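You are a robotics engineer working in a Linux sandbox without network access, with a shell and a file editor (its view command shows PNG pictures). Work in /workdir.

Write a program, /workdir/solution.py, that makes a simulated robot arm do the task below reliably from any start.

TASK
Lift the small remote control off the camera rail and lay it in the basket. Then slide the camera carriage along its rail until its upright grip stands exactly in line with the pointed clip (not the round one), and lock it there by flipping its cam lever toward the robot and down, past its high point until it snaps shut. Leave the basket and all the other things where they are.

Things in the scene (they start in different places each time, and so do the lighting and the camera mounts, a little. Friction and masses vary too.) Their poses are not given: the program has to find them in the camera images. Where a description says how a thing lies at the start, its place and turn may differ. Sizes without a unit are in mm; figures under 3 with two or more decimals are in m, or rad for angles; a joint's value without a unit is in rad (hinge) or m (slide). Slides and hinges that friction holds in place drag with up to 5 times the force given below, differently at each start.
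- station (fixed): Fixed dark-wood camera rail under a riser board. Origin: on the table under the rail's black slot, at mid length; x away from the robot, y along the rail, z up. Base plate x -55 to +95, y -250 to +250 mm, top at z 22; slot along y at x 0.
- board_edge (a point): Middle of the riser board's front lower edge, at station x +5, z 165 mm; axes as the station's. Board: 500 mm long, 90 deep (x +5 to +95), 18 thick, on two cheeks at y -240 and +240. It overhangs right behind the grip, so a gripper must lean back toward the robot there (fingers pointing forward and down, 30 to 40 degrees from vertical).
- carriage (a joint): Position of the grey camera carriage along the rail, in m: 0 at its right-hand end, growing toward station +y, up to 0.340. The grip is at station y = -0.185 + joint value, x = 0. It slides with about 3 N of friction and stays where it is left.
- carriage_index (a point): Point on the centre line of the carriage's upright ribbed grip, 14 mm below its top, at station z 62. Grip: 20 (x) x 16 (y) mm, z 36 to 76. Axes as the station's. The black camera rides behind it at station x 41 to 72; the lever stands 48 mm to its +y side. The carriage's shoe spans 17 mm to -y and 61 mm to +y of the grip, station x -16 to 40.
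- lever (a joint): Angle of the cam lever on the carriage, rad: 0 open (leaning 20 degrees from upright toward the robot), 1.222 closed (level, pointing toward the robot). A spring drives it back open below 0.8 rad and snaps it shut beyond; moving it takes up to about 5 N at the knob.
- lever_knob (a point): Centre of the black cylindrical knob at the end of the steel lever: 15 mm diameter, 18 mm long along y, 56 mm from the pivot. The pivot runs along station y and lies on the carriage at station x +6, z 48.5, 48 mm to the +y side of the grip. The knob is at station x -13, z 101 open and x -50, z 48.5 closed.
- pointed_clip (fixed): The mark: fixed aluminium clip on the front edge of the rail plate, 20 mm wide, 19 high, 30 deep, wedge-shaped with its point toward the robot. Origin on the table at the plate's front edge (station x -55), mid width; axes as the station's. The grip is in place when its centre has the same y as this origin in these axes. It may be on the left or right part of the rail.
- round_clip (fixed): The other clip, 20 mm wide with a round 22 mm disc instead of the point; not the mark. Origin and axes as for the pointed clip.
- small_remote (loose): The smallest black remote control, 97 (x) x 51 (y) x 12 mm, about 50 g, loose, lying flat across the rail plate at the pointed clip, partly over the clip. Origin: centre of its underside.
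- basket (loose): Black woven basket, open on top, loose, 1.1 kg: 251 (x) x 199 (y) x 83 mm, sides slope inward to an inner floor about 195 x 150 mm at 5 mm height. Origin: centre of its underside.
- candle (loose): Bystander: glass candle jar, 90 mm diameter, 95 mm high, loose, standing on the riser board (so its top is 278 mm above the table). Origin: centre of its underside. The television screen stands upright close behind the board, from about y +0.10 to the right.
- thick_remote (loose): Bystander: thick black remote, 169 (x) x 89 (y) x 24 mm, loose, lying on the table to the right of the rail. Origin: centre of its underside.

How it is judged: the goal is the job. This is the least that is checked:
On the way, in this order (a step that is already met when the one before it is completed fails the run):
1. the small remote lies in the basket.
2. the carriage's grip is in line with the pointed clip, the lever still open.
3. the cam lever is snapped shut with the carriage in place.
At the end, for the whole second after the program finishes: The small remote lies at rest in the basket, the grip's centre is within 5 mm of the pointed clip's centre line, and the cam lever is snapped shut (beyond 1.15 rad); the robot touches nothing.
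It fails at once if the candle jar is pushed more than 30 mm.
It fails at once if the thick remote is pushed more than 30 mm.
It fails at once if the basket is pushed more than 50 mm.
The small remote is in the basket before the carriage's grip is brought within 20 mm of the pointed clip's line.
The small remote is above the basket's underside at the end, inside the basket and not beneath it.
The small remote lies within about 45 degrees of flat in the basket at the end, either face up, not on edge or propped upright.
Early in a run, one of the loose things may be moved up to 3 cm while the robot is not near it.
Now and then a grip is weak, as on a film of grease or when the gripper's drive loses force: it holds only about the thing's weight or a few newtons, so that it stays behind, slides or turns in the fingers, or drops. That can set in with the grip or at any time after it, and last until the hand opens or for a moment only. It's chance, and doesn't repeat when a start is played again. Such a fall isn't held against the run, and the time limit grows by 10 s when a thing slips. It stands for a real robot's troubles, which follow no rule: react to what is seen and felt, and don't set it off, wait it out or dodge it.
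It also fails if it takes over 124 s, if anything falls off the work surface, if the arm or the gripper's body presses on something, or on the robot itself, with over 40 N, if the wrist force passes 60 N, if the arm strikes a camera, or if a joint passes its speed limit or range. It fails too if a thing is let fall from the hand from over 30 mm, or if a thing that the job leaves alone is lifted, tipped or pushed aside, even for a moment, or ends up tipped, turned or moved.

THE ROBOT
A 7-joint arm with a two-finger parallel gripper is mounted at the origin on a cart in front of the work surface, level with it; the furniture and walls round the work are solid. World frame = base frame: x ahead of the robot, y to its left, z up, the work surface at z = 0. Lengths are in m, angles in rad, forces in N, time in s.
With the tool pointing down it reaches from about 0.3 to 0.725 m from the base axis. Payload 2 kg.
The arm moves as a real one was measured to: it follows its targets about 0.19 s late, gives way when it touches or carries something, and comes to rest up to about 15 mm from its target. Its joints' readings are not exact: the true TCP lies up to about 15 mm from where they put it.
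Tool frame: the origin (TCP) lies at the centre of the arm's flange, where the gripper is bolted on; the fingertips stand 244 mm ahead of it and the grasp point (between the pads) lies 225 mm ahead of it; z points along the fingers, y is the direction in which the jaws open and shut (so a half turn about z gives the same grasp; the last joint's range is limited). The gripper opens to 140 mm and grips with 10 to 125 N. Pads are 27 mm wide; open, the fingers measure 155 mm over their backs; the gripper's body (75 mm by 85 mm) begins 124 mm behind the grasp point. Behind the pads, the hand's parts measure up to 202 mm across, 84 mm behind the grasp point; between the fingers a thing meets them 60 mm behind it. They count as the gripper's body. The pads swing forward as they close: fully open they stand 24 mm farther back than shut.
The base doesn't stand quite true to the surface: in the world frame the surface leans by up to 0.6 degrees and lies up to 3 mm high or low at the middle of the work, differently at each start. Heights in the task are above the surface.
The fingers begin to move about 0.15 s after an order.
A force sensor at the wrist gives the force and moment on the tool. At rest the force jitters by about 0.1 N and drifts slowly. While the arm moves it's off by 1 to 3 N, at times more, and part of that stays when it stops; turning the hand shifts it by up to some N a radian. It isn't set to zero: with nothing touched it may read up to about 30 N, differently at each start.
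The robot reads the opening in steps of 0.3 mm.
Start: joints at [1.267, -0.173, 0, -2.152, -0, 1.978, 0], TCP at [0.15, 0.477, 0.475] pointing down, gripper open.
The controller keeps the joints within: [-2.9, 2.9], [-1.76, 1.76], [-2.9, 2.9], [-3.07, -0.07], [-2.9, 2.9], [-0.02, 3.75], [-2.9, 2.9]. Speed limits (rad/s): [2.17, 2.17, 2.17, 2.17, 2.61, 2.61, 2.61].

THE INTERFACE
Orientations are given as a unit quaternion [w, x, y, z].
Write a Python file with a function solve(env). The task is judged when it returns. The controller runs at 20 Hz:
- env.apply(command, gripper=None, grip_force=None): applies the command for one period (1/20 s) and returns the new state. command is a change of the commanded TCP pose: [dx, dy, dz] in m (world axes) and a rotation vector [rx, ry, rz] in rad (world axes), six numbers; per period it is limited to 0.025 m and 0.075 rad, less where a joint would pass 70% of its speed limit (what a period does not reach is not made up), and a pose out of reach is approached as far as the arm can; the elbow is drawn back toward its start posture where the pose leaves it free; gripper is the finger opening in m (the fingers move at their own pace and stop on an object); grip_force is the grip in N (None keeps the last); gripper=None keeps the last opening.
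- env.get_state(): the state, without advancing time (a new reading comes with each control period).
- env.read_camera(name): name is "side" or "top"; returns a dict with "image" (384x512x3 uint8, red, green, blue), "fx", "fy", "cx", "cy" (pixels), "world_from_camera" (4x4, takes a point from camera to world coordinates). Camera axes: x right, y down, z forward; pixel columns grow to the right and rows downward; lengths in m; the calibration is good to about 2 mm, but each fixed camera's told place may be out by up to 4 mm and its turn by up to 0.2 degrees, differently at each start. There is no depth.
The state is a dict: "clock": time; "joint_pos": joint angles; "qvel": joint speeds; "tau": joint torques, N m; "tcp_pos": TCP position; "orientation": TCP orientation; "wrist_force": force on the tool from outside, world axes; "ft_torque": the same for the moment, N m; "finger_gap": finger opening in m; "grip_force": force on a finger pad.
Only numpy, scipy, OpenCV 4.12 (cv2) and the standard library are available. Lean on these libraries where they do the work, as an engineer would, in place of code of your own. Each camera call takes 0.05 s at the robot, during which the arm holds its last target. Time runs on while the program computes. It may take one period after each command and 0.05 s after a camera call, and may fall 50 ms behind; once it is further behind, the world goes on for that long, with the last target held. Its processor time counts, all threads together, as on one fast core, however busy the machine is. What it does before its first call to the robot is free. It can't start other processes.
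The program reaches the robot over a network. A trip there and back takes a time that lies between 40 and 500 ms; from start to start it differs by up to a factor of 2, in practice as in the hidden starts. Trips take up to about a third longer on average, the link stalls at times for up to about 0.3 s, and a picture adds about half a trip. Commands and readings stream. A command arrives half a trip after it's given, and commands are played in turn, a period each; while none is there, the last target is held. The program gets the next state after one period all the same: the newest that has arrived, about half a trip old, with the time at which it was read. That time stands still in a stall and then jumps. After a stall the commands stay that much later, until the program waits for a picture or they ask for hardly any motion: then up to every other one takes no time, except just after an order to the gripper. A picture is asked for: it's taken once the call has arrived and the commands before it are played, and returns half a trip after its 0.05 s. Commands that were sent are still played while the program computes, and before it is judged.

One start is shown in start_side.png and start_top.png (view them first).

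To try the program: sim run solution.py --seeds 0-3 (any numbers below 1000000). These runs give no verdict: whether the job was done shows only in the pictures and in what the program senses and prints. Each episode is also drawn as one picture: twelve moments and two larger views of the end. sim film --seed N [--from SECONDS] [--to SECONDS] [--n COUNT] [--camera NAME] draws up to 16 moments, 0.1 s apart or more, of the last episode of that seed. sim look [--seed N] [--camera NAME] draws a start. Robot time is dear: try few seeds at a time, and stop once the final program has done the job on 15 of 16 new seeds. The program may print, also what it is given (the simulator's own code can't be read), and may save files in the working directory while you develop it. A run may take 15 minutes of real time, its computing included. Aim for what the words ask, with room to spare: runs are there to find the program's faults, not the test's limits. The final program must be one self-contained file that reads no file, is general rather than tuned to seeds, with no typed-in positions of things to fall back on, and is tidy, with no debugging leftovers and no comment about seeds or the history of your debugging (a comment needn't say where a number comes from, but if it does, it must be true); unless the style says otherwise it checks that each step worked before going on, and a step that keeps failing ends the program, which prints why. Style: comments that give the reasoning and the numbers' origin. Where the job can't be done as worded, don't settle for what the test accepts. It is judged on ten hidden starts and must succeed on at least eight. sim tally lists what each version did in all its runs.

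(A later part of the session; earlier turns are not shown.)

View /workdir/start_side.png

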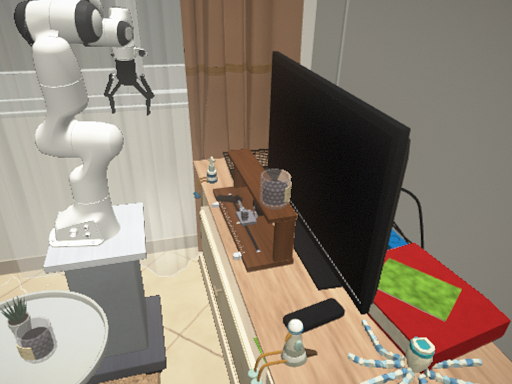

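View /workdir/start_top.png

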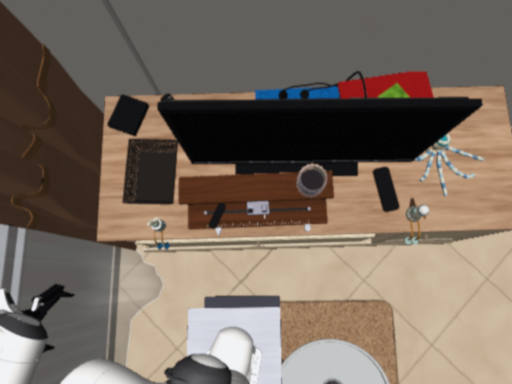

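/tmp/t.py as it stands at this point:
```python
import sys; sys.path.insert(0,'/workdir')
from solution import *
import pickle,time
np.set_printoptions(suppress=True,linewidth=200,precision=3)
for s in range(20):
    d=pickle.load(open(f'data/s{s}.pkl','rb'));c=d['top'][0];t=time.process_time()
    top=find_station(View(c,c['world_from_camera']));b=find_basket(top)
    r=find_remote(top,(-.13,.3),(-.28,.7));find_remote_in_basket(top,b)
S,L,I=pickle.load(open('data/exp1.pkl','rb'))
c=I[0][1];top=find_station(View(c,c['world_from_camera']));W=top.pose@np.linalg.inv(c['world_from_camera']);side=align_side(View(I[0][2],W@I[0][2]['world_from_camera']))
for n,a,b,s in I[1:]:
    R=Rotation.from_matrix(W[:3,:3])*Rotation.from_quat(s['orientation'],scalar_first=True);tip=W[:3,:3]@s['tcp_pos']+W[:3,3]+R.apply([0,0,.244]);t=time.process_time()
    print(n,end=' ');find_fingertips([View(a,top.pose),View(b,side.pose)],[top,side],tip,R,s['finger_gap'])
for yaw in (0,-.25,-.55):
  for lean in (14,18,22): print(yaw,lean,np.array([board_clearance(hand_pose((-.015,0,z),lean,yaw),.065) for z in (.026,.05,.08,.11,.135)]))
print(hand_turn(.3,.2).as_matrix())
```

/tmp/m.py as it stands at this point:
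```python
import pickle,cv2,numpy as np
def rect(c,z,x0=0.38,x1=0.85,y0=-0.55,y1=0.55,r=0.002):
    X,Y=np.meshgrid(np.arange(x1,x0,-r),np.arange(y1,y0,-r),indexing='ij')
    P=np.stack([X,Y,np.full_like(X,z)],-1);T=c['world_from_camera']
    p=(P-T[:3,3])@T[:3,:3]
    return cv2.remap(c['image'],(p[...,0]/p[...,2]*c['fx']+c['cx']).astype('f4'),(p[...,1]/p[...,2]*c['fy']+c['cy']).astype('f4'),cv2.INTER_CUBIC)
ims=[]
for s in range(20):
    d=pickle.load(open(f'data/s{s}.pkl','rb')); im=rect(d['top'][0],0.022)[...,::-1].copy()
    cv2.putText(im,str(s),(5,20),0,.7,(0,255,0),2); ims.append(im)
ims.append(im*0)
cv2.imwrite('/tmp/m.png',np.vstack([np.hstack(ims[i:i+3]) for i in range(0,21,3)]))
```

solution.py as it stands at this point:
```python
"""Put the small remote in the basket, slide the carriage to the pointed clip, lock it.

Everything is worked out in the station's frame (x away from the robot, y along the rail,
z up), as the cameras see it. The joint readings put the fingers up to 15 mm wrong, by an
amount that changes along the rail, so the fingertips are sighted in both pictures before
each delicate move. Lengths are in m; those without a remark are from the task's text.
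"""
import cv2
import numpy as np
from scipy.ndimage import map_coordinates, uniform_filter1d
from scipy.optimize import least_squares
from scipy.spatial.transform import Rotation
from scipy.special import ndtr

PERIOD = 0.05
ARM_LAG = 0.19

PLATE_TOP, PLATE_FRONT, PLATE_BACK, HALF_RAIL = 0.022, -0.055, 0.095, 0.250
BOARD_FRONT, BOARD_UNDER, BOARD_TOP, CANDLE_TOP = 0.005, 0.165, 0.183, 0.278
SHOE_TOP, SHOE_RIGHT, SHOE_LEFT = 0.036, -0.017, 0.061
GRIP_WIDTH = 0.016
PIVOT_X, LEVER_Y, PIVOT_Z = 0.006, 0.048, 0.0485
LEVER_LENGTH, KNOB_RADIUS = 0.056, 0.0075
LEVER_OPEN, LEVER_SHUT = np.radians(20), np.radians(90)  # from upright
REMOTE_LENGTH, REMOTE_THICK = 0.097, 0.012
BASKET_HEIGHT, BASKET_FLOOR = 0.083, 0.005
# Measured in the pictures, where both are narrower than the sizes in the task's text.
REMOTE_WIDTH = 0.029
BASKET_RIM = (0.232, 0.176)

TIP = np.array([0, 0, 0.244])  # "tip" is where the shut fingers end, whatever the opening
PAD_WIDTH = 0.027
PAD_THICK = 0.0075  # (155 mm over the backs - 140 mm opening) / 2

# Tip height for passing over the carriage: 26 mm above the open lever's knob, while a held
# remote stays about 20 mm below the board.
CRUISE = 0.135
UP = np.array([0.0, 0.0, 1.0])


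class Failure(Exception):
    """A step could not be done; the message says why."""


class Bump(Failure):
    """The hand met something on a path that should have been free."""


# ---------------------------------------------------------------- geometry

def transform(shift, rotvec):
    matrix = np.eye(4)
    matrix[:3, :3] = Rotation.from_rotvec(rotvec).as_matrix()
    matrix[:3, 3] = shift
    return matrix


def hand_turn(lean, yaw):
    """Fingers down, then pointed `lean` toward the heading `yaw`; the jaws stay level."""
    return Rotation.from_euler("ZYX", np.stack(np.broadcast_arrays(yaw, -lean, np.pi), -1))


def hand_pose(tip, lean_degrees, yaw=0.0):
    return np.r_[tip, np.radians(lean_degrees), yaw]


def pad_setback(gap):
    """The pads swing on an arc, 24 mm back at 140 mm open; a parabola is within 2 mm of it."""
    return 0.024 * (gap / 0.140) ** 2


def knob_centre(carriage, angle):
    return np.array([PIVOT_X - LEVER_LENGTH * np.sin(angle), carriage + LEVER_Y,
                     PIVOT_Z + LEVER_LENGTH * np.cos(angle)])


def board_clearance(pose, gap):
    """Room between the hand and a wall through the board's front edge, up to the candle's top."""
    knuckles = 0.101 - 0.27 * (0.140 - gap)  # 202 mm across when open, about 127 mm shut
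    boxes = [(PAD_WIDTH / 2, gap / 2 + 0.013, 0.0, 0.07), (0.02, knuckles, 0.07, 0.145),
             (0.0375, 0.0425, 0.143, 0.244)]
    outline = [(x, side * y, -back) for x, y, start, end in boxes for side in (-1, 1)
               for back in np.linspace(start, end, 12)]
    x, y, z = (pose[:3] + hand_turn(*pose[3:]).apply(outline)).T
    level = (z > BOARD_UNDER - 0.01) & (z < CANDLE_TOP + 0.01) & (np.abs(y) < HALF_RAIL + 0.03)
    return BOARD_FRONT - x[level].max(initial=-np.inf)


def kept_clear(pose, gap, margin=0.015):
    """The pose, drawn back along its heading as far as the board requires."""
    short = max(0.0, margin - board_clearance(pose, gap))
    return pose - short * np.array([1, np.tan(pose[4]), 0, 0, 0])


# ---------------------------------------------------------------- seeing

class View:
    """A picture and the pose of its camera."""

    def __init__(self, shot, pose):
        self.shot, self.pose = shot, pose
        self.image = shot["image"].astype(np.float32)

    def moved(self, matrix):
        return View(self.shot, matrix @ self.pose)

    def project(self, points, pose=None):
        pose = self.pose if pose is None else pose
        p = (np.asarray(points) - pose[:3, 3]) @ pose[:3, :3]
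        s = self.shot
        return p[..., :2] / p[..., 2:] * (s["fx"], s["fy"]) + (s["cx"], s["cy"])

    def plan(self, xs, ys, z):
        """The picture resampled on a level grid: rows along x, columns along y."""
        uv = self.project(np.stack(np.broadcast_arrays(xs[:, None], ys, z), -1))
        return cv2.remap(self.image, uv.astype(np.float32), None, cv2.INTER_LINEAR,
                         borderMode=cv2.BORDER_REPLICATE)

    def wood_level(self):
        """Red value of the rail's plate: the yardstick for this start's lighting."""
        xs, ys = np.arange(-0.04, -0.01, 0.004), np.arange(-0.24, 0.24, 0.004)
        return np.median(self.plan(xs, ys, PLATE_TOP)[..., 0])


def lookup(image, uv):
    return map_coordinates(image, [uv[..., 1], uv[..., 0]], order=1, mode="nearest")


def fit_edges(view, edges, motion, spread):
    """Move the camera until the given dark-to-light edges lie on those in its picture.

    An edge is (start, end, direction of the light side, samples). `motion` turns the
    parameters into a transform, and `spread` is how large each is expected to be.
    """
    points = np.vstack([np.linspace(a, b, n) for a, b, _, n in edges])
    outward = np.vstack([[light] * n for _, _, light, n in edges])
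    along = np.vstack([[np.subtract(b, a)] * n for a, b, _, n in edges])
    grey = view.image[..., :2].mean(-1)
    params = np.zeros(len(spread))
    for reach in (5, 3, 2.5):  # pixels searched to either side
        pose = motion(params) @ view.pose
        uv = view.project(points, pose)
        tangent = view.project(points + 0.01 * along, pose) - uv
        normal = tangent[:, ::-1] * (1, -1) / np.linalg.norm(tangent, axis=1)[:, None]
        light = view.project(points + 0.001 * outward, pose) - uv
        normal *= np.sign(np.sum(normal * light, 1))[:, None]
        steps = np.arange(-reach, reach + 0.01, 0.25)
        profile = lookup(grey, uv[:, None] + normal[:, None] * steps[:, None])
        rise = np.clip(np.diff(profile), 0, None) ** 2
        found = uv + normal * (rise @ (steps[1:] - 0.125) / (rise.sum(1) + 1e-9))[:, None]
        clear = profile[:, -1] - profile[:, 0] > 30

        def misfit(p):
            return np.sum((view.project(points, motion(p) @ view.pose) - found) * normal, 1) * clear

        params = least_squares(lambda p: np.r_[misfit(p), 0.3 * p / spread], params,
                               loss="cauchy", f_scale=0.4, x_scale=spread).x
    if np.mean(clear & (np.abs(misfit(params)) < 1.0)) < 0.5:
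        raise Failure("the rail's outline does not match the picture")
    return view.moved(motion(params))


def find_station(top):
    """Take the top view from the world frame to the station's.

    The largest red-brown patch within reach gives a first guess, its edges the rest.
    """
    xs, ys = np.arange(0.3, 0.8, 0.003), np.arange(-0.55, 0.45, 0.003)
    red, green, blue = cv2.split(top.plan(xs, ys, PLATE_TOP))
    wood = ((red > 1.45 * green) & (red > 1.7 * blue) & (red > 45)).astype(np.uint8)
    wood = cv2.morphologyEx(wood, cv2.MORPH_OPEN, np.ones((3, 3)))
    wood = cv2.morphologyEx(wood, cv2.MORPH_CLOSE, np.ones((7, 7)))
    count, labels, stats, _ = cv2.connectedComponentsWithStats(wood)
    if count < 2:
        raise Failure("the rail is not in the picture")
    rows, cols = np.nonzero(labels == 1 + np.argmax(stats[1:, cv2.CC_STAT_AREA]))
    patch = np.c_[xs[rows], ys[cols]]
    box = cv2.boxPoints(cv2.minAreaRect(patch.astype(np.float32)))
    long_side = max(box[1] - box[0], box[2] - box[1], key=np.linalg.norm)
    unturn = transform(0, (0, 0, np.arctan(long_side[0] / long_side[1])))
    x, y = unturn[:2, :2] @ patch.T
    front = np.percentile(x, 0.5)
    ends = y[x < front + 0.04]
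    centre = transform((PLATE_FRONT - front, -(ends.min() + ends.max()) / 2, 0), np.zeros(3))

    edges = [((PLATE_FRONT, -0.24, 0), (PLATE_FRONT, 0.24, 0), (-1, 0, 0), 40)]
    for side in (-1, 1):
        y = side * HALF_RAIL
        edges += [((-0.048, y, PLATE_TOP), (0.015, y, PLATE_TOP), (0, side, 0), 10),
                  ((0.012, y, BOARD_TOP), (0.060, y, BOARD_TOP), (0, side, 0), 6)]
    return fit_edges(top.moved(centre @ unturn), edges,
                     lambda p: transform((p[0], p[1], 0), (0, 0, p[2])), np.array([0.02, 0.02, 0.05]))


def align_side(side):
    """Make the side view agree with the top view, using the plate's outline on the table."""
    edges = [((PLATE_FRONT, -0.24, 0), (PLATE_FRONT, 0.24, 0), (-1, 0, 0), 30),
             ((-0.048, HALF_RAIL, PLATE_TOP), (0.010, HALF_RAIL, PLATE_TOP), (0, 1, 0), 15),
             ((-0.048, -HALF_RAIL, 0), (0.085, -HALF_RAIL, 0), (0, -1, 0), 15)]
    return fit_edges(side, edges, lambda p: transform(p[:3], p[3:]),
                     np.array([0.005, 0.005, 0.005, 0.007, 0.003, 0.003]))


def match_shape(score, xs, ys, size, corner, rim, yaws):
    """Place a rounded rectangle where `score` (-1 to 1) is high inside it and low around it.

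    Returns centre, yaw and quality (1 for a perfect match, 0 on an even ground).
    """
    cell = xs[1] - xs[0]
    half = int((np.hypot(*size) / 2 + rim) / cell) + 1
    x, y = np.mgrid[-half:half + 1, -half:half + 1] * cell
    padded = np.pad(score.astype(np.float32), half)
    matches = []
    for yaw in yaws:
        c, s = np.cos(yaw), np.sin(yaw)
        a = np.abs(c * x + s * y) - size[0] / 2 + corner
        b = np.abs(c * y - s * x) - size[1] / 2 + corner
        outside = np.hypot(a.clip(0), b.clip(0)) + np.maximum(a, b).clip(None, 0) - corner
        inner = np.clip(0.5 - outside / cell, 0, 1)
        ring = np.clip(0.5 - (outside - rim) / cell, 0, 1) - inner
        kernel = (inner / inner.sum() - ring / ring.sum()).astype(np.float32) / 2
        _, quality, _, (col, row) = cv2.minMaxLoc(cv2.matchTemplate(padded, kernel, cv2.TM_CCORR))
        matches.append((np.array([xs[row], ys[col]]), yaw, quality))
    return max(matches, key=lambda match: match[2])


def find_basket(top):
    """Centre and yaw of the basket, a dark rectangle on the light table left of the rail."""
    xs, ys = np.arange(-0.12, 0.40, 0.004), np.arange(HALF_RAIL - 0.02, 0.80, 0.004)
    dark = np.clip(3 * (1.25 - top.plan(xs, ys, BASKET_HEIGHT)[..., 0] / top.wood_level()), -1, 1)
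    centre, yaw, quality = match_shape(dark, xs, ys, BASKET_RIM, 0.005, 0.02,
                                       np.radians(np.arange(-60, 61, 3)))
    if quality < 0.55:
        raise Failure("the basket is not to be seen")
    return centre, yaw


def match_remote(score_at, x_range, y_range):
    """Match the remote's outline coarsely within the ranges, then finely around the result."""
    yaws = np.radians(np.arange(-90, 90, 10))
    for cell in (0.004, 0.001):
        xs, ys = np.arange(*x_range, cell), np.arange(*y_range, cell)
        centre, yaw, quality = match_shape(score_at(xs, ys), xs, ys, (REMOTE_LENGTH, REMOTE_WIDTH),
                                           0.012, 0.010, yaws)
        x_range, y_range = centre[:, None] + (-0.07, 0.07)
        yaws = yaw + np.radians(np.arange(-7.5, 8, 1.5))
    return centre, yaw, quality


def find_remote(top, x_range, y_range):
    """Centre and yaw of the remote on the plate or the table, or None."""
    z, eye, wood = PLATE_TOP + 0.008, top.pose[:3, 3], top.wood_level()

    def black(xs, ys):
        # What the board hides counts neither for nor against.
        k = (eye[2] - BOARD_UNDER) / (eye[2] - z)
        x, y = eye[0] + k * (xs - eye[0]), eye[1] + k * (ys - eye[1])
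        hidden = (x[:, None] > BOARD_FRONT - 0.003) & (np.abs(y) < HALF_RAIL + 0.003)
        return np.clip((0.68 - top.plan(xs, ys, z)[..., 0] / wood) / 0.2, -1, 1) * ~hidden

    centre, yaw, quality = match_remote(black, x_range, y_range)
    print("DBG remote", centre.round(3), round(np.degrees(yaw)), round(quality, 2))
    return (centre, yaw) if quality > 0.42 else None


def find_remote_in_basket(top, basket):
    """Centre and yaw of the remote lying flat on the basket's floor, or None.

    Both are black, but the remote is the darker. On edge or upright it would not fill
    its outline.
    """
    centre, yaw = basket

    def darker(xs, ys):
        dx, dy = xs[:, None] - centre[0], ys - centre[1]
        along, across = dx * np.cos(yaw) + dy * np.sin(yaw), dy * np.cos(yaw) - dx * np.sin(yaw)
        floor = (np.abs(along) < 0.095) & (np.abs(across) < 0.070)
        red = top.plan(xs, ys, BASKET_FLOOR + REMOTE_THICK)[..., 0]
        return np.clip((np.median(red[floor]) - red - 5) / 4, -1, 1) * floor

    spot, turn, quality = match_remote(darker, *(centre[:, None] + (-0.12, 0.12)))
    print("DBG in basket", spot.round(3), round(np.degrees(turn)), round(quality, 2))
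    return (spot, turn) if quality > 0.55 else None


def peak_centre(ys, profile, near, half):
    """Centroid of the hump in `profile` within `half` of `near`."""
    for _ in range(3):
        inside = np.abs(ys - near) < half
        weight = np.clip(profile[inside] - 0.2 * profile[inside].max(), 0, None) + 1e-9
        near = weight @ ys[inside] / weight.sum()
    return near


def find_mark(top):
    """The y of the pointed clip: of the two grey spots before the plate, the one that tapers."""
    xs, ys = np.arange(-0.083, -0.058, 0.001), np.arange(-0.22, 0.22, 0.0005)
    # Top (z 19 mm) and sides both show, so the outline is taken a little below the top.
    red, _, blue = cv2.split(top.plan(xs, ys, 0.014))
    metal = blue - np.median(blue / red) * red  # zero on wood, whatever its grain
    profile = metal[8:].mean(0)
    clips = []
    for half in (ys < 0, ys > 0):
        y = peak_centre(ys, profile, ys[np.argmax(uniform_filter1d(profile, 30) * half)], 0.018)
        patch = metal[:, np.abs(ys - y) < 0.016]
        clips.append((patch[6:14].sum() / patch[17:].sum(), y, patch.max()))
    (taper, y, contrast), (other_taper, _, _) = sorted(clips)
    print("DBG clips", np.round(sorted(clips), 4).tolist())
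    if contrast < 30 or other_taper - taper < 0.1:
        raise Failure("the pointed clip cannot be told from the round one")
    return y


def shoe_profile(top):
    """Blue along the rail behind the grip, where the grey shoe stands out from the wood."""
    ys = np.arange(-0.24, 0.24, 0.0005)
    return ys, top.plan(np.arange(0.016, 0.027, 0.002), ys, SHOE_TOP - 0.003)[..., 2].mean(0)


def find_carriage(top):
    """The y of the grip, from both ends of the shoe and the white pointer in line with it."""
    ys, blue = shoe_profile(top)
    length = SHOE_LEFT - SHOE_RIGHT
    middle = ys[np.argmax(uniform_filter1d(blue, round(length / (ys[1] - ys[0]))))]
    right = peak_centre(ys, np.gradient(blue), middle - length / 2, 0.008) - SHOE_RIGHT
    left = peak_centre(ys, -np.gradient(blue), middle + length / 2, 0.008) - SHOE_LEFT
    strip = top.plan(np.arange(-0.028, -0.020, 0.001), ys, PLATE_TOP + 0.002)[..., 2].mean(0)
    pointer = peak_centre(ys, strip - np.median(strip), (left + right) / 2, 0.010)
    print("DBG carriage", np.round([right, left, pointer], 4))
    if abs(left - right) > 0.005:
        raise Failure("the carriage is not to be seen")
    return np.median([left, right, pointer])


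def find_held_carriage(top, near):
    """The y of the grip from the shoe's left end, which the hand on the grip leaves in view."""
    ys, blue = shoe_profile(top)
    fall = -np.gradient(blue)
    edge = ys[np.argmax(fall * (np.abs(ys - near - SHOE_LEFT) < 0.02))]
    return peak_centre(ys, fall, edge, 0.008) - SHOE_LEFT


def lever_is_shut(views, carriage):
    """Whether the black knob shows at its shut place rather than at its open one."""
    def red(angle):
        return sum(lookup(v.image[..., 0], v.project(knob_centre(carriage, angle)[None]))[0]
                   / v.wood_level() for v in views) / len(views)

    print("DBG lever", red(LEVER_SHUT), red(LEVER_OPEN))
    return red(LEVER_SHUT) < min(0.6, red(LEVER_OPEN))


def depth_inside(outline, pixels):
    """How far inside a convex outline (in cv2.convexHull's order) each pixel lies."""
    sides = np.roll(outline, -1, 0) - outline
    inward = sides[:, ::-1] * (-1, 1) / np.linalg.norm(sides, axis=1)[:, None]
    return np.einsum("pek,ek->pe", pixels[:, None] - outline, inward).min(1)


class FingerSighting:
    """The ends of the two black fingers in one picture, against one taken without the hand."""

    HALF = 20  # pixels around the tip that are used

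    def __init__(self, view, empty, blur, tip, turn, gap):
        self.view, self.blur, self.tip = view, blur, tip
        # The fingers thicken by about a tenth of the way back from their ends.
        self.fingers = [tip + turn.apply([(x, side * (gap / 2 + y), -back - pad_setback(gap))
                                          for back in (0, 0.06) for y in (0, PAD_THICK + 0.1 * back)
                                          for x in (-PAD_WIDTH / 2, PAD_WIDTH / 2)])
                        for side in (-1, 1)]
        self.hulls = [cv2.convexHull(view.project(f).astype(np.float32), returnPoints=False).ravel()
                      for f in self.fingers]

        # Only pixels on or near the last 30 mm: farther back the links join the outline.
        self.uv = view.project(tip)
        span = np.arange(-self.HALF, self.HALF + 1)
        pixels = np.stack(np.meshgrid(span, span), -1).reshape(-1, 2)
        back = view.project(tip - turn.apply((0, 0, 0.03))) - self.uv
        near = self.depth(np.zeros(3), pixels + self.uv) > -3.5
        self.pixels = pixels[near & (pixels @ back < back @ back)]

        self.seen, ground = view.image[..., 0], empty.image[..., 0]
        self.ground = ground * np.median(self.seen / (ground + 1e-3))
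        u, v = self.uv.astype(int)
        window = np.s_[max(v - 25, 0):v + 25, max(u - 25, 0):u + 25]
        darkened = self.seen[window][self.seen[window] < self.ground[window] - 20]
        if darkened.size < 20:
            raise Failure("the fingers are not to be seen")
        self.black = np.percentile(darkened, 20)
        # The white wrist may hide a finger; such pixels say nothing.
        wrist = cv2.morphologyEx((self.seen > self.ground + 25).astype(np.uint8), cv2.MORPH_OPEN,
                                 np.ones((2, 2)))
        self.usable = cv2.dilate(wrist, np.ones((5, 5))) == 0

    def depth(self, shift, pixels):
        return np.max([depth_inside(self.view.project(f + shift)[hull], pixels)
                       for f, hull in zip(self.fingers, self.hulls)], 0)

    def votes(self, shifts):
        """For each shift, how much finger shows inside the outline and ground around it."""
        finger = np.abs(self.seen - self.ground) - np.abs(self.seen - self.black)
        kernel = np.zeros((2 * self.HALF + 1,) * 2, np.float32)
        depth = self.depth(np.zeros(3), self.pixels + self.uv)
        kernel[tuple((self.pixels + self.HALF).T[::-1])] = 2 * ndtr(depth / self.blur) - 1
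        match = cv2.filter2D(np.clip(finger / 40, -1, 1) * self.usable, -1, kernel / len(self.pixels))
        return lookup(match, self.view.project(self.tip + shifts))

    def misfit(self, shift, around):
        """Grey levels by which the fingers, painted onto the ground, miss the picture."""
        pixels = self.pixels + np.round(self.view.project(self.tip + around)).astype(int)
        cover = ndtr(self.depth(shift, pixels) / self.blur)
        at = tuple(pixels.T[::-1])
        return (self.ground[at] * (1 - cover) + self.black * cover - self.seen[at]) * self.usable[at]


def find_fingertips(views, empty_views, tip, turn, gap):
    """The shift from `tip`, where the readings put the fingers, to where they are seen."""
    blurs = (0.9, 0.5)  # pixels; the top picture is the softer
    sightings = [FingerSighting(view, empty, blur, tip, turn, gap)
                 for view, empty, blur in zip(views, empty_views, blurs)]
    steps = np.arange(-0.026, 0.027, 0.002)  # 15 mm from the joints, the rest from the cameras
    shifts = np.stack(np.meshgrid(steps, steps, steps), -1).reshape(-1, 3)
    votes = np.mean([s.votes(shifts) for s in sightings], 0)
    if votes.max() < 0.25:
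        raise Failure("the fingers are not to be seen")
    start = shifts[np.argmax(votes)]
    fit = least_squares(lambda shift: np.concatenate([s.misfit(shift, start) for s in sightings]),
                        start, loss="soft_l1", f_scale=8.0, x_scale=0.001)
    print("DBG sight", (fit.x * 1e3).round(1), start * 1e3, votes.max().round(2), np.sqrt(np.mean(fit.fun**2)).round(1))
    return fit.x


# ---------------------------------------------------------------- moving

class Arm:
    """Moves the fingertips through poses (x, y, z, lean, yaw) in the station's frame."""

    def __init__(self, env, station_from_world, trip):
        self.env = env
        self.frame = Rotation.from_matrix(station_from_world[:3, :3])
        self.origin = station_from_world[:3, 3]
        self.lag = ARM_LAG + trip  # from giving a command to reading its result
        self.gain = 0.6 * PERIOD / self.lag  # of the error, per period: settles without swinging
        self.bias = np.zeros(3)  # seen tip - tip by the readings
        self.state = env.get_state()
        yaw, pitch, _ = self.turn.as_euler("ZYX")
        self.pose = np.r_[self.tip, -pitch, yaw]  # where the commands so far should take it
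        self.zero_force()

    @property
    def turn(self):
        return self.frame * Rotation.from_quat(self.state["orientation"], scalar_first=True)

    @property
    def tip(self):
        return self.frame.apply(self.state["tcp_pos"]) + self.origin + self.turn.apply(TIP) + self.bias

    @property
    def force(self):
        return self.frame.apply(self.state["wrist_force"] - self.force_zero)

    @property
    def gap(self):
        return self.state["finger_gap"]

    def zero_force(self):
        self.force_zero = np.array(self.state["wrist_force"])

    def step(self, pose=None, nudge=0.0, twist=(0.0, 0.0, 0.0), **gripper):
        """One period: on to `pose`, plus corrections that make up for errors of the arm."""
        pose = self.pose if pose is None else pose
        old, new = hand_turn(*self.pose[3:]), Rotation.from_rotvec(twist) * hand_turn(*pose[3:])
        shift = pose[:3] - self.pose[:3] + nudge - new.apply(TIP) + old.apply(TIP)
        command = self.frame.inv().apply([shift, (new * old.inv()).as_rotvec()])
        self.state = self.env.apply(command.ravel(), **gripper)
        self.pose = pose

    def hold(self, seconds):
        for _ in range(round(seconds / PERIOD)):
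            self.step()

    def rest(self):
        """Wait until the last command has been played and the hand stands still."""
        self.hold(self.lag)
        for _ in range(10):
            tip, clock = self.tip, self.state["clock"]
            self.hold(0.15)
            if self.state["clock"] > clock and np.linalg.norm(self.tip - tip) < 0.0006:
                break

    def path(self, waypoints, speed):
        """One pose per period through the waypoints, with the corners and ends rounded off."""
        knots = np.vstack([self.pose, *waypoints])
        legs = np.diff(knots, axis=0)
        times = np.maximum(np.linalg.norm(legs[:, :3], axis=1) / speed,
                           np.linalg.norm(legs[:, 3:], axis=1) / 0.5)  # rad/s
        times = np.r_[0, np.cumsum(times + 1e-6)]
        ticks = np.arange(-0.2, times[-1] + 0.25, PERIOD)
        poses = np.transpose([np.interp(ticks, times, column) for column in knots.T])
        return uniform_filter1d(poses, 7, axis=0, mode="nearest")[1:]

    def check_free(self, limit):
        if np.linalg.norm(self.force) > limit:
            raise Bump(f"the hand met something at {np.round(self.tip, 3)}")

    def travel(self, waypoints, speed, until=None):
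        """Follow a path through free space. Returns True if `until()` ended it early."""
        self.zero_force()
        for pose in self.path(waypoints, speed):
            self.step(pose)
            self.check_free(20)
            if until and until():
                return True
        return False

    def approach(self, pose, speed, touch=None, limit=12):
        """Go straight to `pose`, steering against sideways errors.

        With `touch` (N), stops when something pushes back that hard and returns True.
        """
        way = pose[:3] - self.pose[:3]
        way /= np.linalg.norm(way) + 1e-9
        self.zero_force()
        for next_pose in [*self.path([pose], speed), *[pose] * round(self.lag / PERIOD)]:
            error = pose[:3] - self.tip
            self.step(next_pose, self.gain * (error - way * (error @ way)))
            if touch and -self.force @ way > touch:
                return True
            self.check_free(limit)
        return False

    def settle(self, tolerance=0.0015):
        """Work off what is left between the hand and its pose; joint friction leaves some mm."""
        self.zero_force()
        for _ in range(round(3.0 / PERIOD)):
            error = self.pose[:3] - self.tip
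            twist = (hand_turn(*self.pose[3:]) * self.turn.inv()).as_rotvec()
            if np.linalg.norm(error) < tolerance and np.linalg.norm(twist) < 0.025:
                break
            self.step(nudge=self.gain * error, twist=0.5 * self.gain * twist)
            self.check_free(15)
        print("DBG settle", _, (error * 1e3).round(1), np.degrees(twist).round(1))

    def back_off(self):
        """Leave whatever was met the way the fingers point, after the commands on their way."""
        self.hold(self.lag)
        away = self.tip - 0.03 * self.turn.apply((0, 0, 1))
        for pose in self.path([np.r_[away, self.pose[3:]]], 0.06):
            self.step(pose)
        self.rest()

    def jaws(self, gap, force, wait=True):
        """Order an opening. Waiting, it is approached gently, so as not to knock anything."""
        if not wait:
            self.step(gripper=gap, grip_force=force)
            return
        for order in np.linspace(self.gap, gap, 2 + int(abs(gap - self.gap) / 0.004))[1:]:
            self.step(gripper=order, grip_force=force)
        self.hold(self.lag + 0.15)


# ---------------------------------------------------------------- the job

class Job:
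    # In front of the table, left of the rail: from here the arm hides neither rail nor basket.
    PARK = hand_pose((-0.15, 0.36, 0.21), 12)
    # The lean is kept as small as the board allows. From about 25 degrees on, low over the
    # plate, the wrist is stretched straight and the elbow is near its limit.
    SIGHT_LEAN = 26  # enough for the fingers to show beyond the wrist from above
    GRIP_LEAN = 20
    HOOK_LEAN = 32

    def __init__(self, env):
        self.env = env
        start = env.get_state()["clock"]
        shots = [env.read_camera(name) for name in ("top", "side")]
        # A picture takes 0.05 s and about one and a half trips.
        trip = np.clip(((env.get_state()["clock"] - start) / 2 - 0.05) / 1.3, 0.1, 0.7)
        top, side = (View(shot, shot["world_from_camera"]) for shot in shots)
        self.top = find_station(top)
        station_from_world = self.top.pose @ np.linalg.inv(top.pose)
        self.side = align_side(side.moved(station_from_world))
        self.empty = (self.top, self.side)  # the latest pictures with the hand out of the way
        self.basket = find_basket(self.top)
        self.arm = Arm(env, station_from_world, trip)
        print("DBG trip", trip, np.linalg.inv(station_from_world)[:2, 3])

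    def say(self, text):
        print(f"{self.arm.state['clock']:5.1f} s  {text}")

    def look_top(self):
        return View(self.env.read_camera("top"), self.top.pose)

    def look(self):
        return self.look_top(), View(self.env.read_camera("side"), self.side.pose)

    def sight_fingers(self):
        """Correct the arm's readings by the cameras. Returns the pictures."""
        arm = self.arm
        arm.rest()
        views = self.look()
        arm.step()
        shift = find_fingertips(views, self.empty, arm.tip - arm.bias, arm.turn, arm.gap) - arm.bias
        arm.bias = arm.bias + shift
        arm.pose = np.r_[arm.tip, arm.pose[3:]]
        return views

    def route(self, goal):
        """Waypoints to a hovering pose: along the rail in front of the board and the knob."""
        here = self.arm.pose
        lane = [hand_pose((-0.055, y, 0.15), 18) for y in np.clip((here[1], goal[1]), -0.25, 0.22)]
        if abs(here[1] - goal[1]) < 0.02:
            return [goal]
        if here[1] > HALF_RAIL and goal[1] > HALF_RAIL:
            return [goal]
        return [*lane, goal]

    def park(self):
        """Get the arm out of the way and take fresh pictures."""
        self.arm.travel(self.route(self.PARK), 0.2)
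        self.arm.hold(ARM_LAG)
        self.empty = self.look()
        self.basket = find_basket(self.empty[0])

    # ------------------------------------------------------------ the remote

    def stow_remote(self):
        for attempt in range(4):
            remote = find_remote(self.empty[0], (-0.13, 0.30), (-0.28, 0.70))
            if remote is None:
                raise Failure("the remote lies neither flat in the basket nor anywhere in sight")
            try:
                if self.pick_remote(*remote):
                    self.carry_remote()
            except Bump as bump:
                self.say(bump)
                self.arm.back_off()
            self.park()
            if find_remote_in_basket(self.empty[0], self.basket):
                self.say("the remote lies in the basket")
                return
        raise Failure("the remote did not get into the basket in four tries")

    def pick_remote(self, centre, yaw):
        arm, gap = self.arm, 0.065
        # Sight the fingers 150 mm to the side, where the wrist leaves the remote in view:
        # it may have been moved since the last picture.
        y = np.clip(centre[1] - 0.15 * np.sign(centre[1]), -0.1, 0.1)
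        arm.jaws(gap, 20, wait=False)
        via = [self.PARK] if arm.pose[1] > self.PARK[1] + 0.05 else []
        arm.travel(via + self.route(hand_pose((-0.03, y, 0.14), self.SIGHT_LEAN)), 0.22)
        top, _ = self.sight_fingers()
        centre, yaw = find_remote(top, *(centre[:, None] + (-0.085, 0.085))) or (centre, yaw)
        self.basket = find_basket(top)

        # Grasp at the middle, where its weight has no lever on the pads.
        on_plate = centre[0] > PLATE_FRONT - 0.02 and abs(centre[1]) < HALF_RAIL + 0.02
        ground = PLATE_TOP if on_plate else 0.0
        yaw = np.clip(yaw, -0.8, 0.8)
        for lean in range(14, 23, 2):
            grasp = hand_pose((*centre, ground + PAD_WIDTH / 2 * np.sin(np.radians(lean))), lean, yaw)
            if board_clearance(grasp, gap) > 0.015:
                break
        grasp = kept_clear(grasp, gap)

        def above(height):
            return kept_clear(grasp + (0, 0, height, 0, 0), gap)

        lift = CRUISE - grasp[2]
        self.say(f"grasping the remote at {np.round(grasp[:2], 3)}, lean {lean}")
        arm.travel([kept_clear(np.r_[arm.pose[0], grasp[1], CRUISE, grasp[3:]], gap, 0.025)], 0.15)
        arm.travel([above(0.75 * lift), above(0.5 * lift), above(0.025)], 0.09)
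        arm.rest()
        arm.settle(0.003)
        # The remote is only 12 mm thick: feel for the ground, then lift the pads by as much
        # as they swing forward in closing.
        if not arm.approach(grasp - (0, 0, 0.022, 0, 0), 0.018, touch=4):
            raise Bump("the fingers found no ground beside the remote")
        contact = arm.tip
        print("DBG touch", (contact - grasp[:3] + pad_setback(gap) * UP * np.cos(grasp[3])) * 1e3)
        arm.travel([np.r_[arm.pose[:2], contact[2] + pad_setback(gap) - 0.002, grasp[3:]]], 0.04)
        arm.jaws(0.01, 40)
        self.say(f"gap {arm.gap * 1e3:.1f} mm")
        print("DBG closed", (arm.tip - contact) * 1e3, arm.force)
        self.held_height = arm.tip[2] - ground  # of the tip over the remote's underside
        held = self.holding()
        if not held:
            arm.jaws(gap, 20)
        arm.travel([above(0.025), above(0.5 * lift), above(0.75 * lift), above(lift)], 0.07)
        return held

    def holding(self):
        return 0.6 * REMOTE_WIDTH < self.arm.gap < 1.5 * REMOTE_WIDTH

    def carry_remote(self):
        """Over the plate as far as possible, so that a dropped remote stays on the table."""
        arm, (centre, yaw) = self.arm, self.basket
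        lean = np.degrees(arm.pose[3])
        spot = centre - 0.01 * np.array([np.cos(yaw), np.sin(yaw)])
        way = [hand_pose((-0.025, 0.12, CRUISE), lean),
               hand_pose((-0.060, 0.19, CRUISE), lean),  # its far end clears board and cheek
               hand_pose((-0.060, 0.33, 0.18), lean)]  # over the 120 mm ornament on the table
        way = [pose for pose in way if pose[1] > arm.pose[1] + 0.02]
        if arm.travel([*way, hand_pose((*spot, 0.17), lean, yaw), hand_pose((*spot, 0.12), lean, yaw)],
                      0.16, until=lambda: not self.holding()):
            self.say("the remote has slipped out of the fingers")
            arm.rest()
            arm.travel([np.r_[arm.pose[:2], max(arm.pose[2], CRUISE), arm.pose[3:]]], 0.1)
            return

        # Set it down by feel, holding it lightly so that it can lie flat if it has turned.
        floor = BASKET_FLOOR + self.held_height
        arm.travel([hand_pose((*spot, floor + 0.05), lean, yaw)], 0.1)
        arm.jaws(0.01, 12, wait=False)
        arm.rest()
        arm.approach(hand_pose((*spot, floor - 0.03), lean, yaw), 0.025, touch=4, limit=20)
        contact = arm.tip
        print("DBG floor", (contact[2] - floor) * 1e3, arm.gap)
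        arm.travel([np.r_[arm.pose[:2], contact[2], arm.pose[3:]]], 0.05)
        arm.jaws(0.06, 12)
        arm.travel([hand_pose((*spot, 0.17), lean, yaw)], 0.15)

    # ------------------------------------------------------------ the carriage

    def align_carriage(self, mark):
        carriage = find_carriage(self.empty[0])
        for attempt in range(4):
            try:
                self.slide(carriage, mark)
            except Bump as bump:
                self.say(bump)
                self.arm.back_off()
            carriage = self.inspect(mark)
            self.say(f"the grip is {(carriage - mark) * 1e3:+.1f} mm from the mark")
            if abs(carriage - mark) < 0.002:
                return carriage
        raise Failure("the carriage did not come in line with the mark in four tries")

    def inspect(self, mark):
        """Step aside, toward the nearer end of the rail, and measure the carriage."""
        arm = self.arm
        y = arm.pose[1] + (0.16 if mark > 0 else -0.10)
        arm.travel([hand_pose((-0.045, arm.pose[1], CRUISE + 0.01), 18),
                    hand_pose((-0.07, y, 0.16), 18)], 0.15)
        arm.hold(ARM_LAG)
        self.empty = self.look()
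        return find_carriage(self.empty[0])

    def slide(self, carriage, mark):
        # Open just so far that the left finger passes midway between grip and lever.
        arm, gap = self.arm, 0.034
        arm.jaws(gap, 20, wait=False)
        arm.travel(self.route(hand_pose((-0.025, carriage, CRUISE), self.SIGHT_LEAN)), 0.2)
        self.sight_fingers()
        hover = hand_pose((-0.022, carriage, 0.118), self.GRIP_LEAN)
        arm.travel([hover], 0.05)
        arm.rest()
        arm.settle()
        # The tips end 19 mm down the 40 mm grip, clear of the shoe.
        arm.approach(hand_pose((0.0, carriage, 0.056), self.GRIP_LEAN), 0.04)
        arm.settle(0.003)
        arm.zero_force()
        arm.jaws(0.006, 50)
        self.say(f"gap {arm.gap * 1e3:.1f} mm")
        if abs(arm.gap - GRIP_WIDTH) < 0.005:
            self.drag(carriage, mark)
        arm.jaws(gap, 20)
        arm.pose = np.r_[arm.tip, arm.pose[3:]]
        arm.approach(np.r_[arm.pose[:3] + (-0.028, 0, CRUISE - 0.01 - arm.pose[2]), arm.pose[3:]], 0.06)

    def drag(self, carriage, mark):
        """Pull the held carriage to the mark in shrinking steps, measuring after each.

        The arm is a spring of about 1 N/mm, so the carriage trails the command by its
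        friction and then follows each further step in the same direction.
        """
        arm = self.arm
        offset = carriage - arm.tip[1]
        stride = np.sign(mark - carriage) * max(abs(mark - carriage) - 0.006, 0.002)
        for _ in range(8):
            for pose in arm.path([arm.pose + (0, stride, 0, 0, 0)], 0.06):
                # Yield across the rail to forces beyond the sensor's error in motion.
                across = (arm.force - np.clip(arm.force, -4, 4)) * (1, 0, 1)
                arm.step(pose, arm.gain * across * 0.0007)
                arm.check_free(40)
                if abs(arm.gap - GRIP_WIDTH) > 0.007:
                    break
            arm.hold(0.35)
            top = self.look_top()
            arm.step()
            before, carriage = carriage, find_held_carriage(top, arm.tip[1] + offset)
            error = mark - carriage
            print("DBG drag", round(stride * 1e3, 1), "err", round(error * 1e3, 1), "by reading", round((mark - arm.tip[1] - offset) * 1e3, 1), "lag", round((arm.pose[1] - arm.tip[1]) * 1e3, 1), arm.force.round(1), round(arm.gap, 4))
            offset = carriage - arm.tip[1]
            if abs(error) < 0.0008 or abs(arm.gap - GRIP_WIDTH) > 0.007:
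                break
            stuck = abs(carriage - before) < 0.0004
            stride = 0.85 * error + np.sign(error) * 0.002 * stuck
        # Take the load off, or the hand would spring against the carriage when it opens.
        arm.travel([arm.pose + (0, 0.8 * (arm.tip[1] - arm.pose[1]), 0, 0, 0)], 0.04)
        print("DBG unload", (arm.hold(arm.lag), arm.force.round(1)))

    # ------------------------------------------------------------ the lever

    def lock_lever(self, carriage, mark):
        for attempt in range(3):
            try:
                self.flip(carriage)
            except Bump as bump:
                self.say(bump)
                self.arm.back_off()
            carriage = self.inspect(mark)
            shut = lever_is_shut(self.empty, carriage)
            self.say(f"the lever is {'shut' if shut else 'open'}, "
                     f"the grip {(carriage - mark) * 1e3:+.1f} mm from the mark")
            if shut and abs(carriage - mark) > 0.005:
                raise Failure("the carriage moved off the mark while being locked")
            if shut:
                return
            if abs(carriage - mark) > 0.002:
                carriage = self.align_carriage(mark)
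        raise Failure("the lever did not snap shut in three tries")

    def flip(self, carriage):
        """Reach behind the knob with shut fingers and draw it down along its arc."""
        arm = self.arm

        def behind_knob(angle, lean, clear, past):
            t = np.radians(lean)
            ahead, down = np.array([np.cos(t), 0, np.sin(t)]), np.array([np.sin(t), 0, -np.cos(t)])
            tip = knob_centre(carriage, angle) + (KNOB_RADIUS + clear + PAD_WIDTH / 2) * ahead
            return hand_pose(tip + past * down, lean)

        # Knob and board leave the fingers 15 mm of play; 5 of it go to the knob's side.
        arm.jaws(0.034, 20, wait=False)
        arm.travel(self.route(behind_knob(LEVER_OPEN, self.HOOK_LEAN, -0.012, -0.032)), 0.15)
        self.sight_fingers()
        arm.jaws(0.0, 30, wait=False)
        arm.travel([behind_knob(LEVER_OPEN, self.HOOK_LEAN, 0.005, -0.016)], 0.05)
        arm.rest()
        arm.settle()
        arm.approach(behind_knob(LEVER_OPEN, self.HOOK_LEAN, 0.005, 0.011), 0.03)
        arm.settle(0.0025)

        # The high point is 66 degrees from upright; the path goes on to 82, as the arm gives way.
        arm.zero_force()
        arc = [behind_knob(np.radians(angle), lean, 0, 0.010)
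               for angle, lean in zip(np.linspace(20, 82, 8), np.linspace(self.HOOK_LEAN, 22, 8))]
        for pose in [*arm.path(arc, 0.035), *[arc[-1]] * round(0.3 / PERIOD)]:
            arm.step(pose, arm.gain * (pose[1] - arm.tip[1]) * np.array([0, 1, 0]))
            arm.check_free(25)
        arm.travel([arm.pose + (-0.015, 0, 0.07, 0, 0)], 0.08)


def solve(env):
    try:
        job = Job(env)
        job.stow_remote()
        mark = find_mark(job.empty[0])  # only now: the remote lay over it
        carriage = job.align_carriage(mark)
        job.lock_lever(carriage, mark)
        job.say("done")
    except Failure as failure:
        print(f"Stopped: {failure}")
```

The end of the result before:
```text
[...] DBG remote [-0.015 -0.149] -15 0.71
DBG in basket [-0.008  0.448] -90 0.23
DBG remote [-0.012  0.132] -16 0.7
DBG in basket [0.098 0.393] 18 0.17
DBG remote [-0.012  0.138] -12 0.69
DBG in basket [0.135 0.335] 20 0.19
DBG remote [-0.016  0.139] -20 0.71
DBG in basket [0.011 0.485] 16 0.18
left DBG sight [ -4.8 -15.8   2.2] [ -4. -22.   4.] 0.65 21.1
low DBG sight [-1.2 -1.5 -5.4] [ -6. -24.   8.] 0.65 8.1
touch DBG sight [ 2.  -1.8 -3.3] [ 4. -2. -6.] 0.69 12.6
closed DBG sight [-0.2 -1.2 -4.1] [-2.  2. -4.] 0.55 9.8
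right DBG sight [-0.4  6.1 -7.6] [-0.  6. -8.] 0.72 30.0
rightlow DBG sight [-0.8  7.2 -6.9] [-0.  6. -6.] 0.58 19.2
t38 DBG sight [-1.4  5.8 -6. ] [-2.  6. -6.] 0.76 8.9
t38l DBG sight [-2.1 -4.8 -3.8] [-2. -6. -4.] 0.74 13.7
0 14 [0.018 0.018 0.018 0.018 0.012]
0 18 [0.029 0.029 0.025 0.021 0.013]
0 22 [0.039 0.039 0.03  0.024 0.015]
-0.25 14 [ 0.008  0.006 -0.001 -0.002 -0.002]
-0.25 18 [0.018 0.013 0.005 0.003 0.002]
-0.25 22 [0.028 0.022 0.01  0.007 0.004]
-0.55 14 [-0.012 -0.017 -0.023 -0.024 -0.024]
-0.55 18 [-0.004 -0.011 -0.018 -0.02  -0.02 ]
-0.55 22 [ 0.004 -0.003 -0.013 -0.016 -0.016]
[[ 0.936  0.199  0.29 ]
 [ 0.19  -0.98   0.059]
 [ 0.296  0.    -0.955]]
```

```bash
cd /workdir; python3 - <<'E'
s=open('solution.py').read()
s=s.replace('''        depth = self.depth(np.zeros(3), self.pixels + self.uv)
        kernel[tuple((self.pixels + self.HALF).T[::-1])] = 2 * ndtr(depth / self.blur) - 1
        match = cv2.filter2D(np.clip(finger / 40, -1, 1) * self.usable, -1, kernel / len(self.pixels))
''','''        cover = ndtr(self.depth(np.zeros(3), self.pixels + self.uv) / 0.5)
        weights = cover / cover.sum() - (1 - cover) / (1 - cover).sum()
        kernel[tuple((self.pixels + self.HALF).T[::-1])] = weights / 2
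        match = cv2.filter2D(np.clip(finger / 40, -1, 1) * self.usable, -1, kernel)
''').replace("self.black = np.percentile(darkened, 20)","self.black = np.percentile(darkened, 8)")
open('solution.py','w').write(s)
E
cat > viz.py <<'E'
import sys; sys.path.insert(0,'/workdir')
from solution import *
def overlay(views,empty,tip,R,gap,shift,n=''):
    r=[]
    for v,e,b in zip(views,empty,(.9,.5)):
        s=FingerSighting(v,e,b,tip,R,gap);u0,v0=(s.uv-25).astype(int);k=8
        im=v.image.copy();im[~s.usable,2]=255
        im=cv2.resize((255*(im[v0:v0+50,u0:u0+50,::-1]/255)**.6).astype('u1'),None,fx=k,fy=k,interpolation=cv2.INTER_CUBIC)
        for f,h in zip(s.fingers,s.hulls): cv2.polylines(im,[((v.project(f+shift)[h]-(u0,v0)+.5)*k).astype('i4')],True,(0,255,0))
        cv2.putText(im,f'{n} {s.black:.0f}',(5,20),0,.7,(0,255,255),2);r.append(im)
    return np.hstack(r)
E
cat > /tmp/t.py <<'E'
import sys; sys.path.insert(0,'/workdir')
from viz import *
import pickle,time
S,L,I=pickle.load(open('data/exp1.pkl','rb'));rows=[]
c=I[0][1];top=find_station(View(c,c['world_from_camera']));W=top.pose@np.linalg.inv(c['world_from_camera']);side=align_side(View(I[0][2],W@I[0][2]['world_from_camera']))
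for n,a,b,s in I[1:]:
    R=Rotation.from_matrix(W[:3,:3])*Rotation.from_quat(s['orientation'],scalar_first=True);tip=W[:3,:3]@s['tcp_pos']+W[:3,3]+R.apply([0,0,.244]);t=time.process_time()
    print(n,end=' ');A=([View(a,top.pose),View(b,side.pose)],[top,side],tip,R,s['finger_gap']);o=find_fingertips(*A);rows.append(overlay(*A,o,n))
cv2.imwrite('/tmp/m.png',np.vstack([np.hstack(rows[i:i+2]) for i in range(0,8,2)]))
E
python3 /tmp/t.py
```

View /tmp/m.png

```text
left DBG sight [-2.3  0.8 -6.6] [-2.  2. -8.] 0.56 15.9
low DBG sight [-1.5 -1.4 -5.3] [-2. -2. -4.] 0.57 8.7
touch DBG sight [ 1.7 -1.6 -3.3] [ 2.00000000e+00 -2.08166817e-14 -4.00000000e+00] 0.63 11.5
closed DBG sight [-0.7 -3.1 -2.8] [-2.00000000e+00 -2.08166817e-14 -2.00000000e+00] 0.61 7.9
right DBG sight [-0.5  6.1 -7.5] [-2.08166817e-14  6.00000000e+00 -8.00000000e+00] 0.73 30.2
rightlow DBG sight [-0.9  7.1 -6.7] [-2.  6. -4.] 0.66 19.2
t38 DBG sight [-1.5  5.7 -5.8] [-2.  6. -6.] 0.77 9.2
t38l DBG sight [-2.1 -4.6 -3.8] [-4. -4. -4.] 0.75 14.4
```

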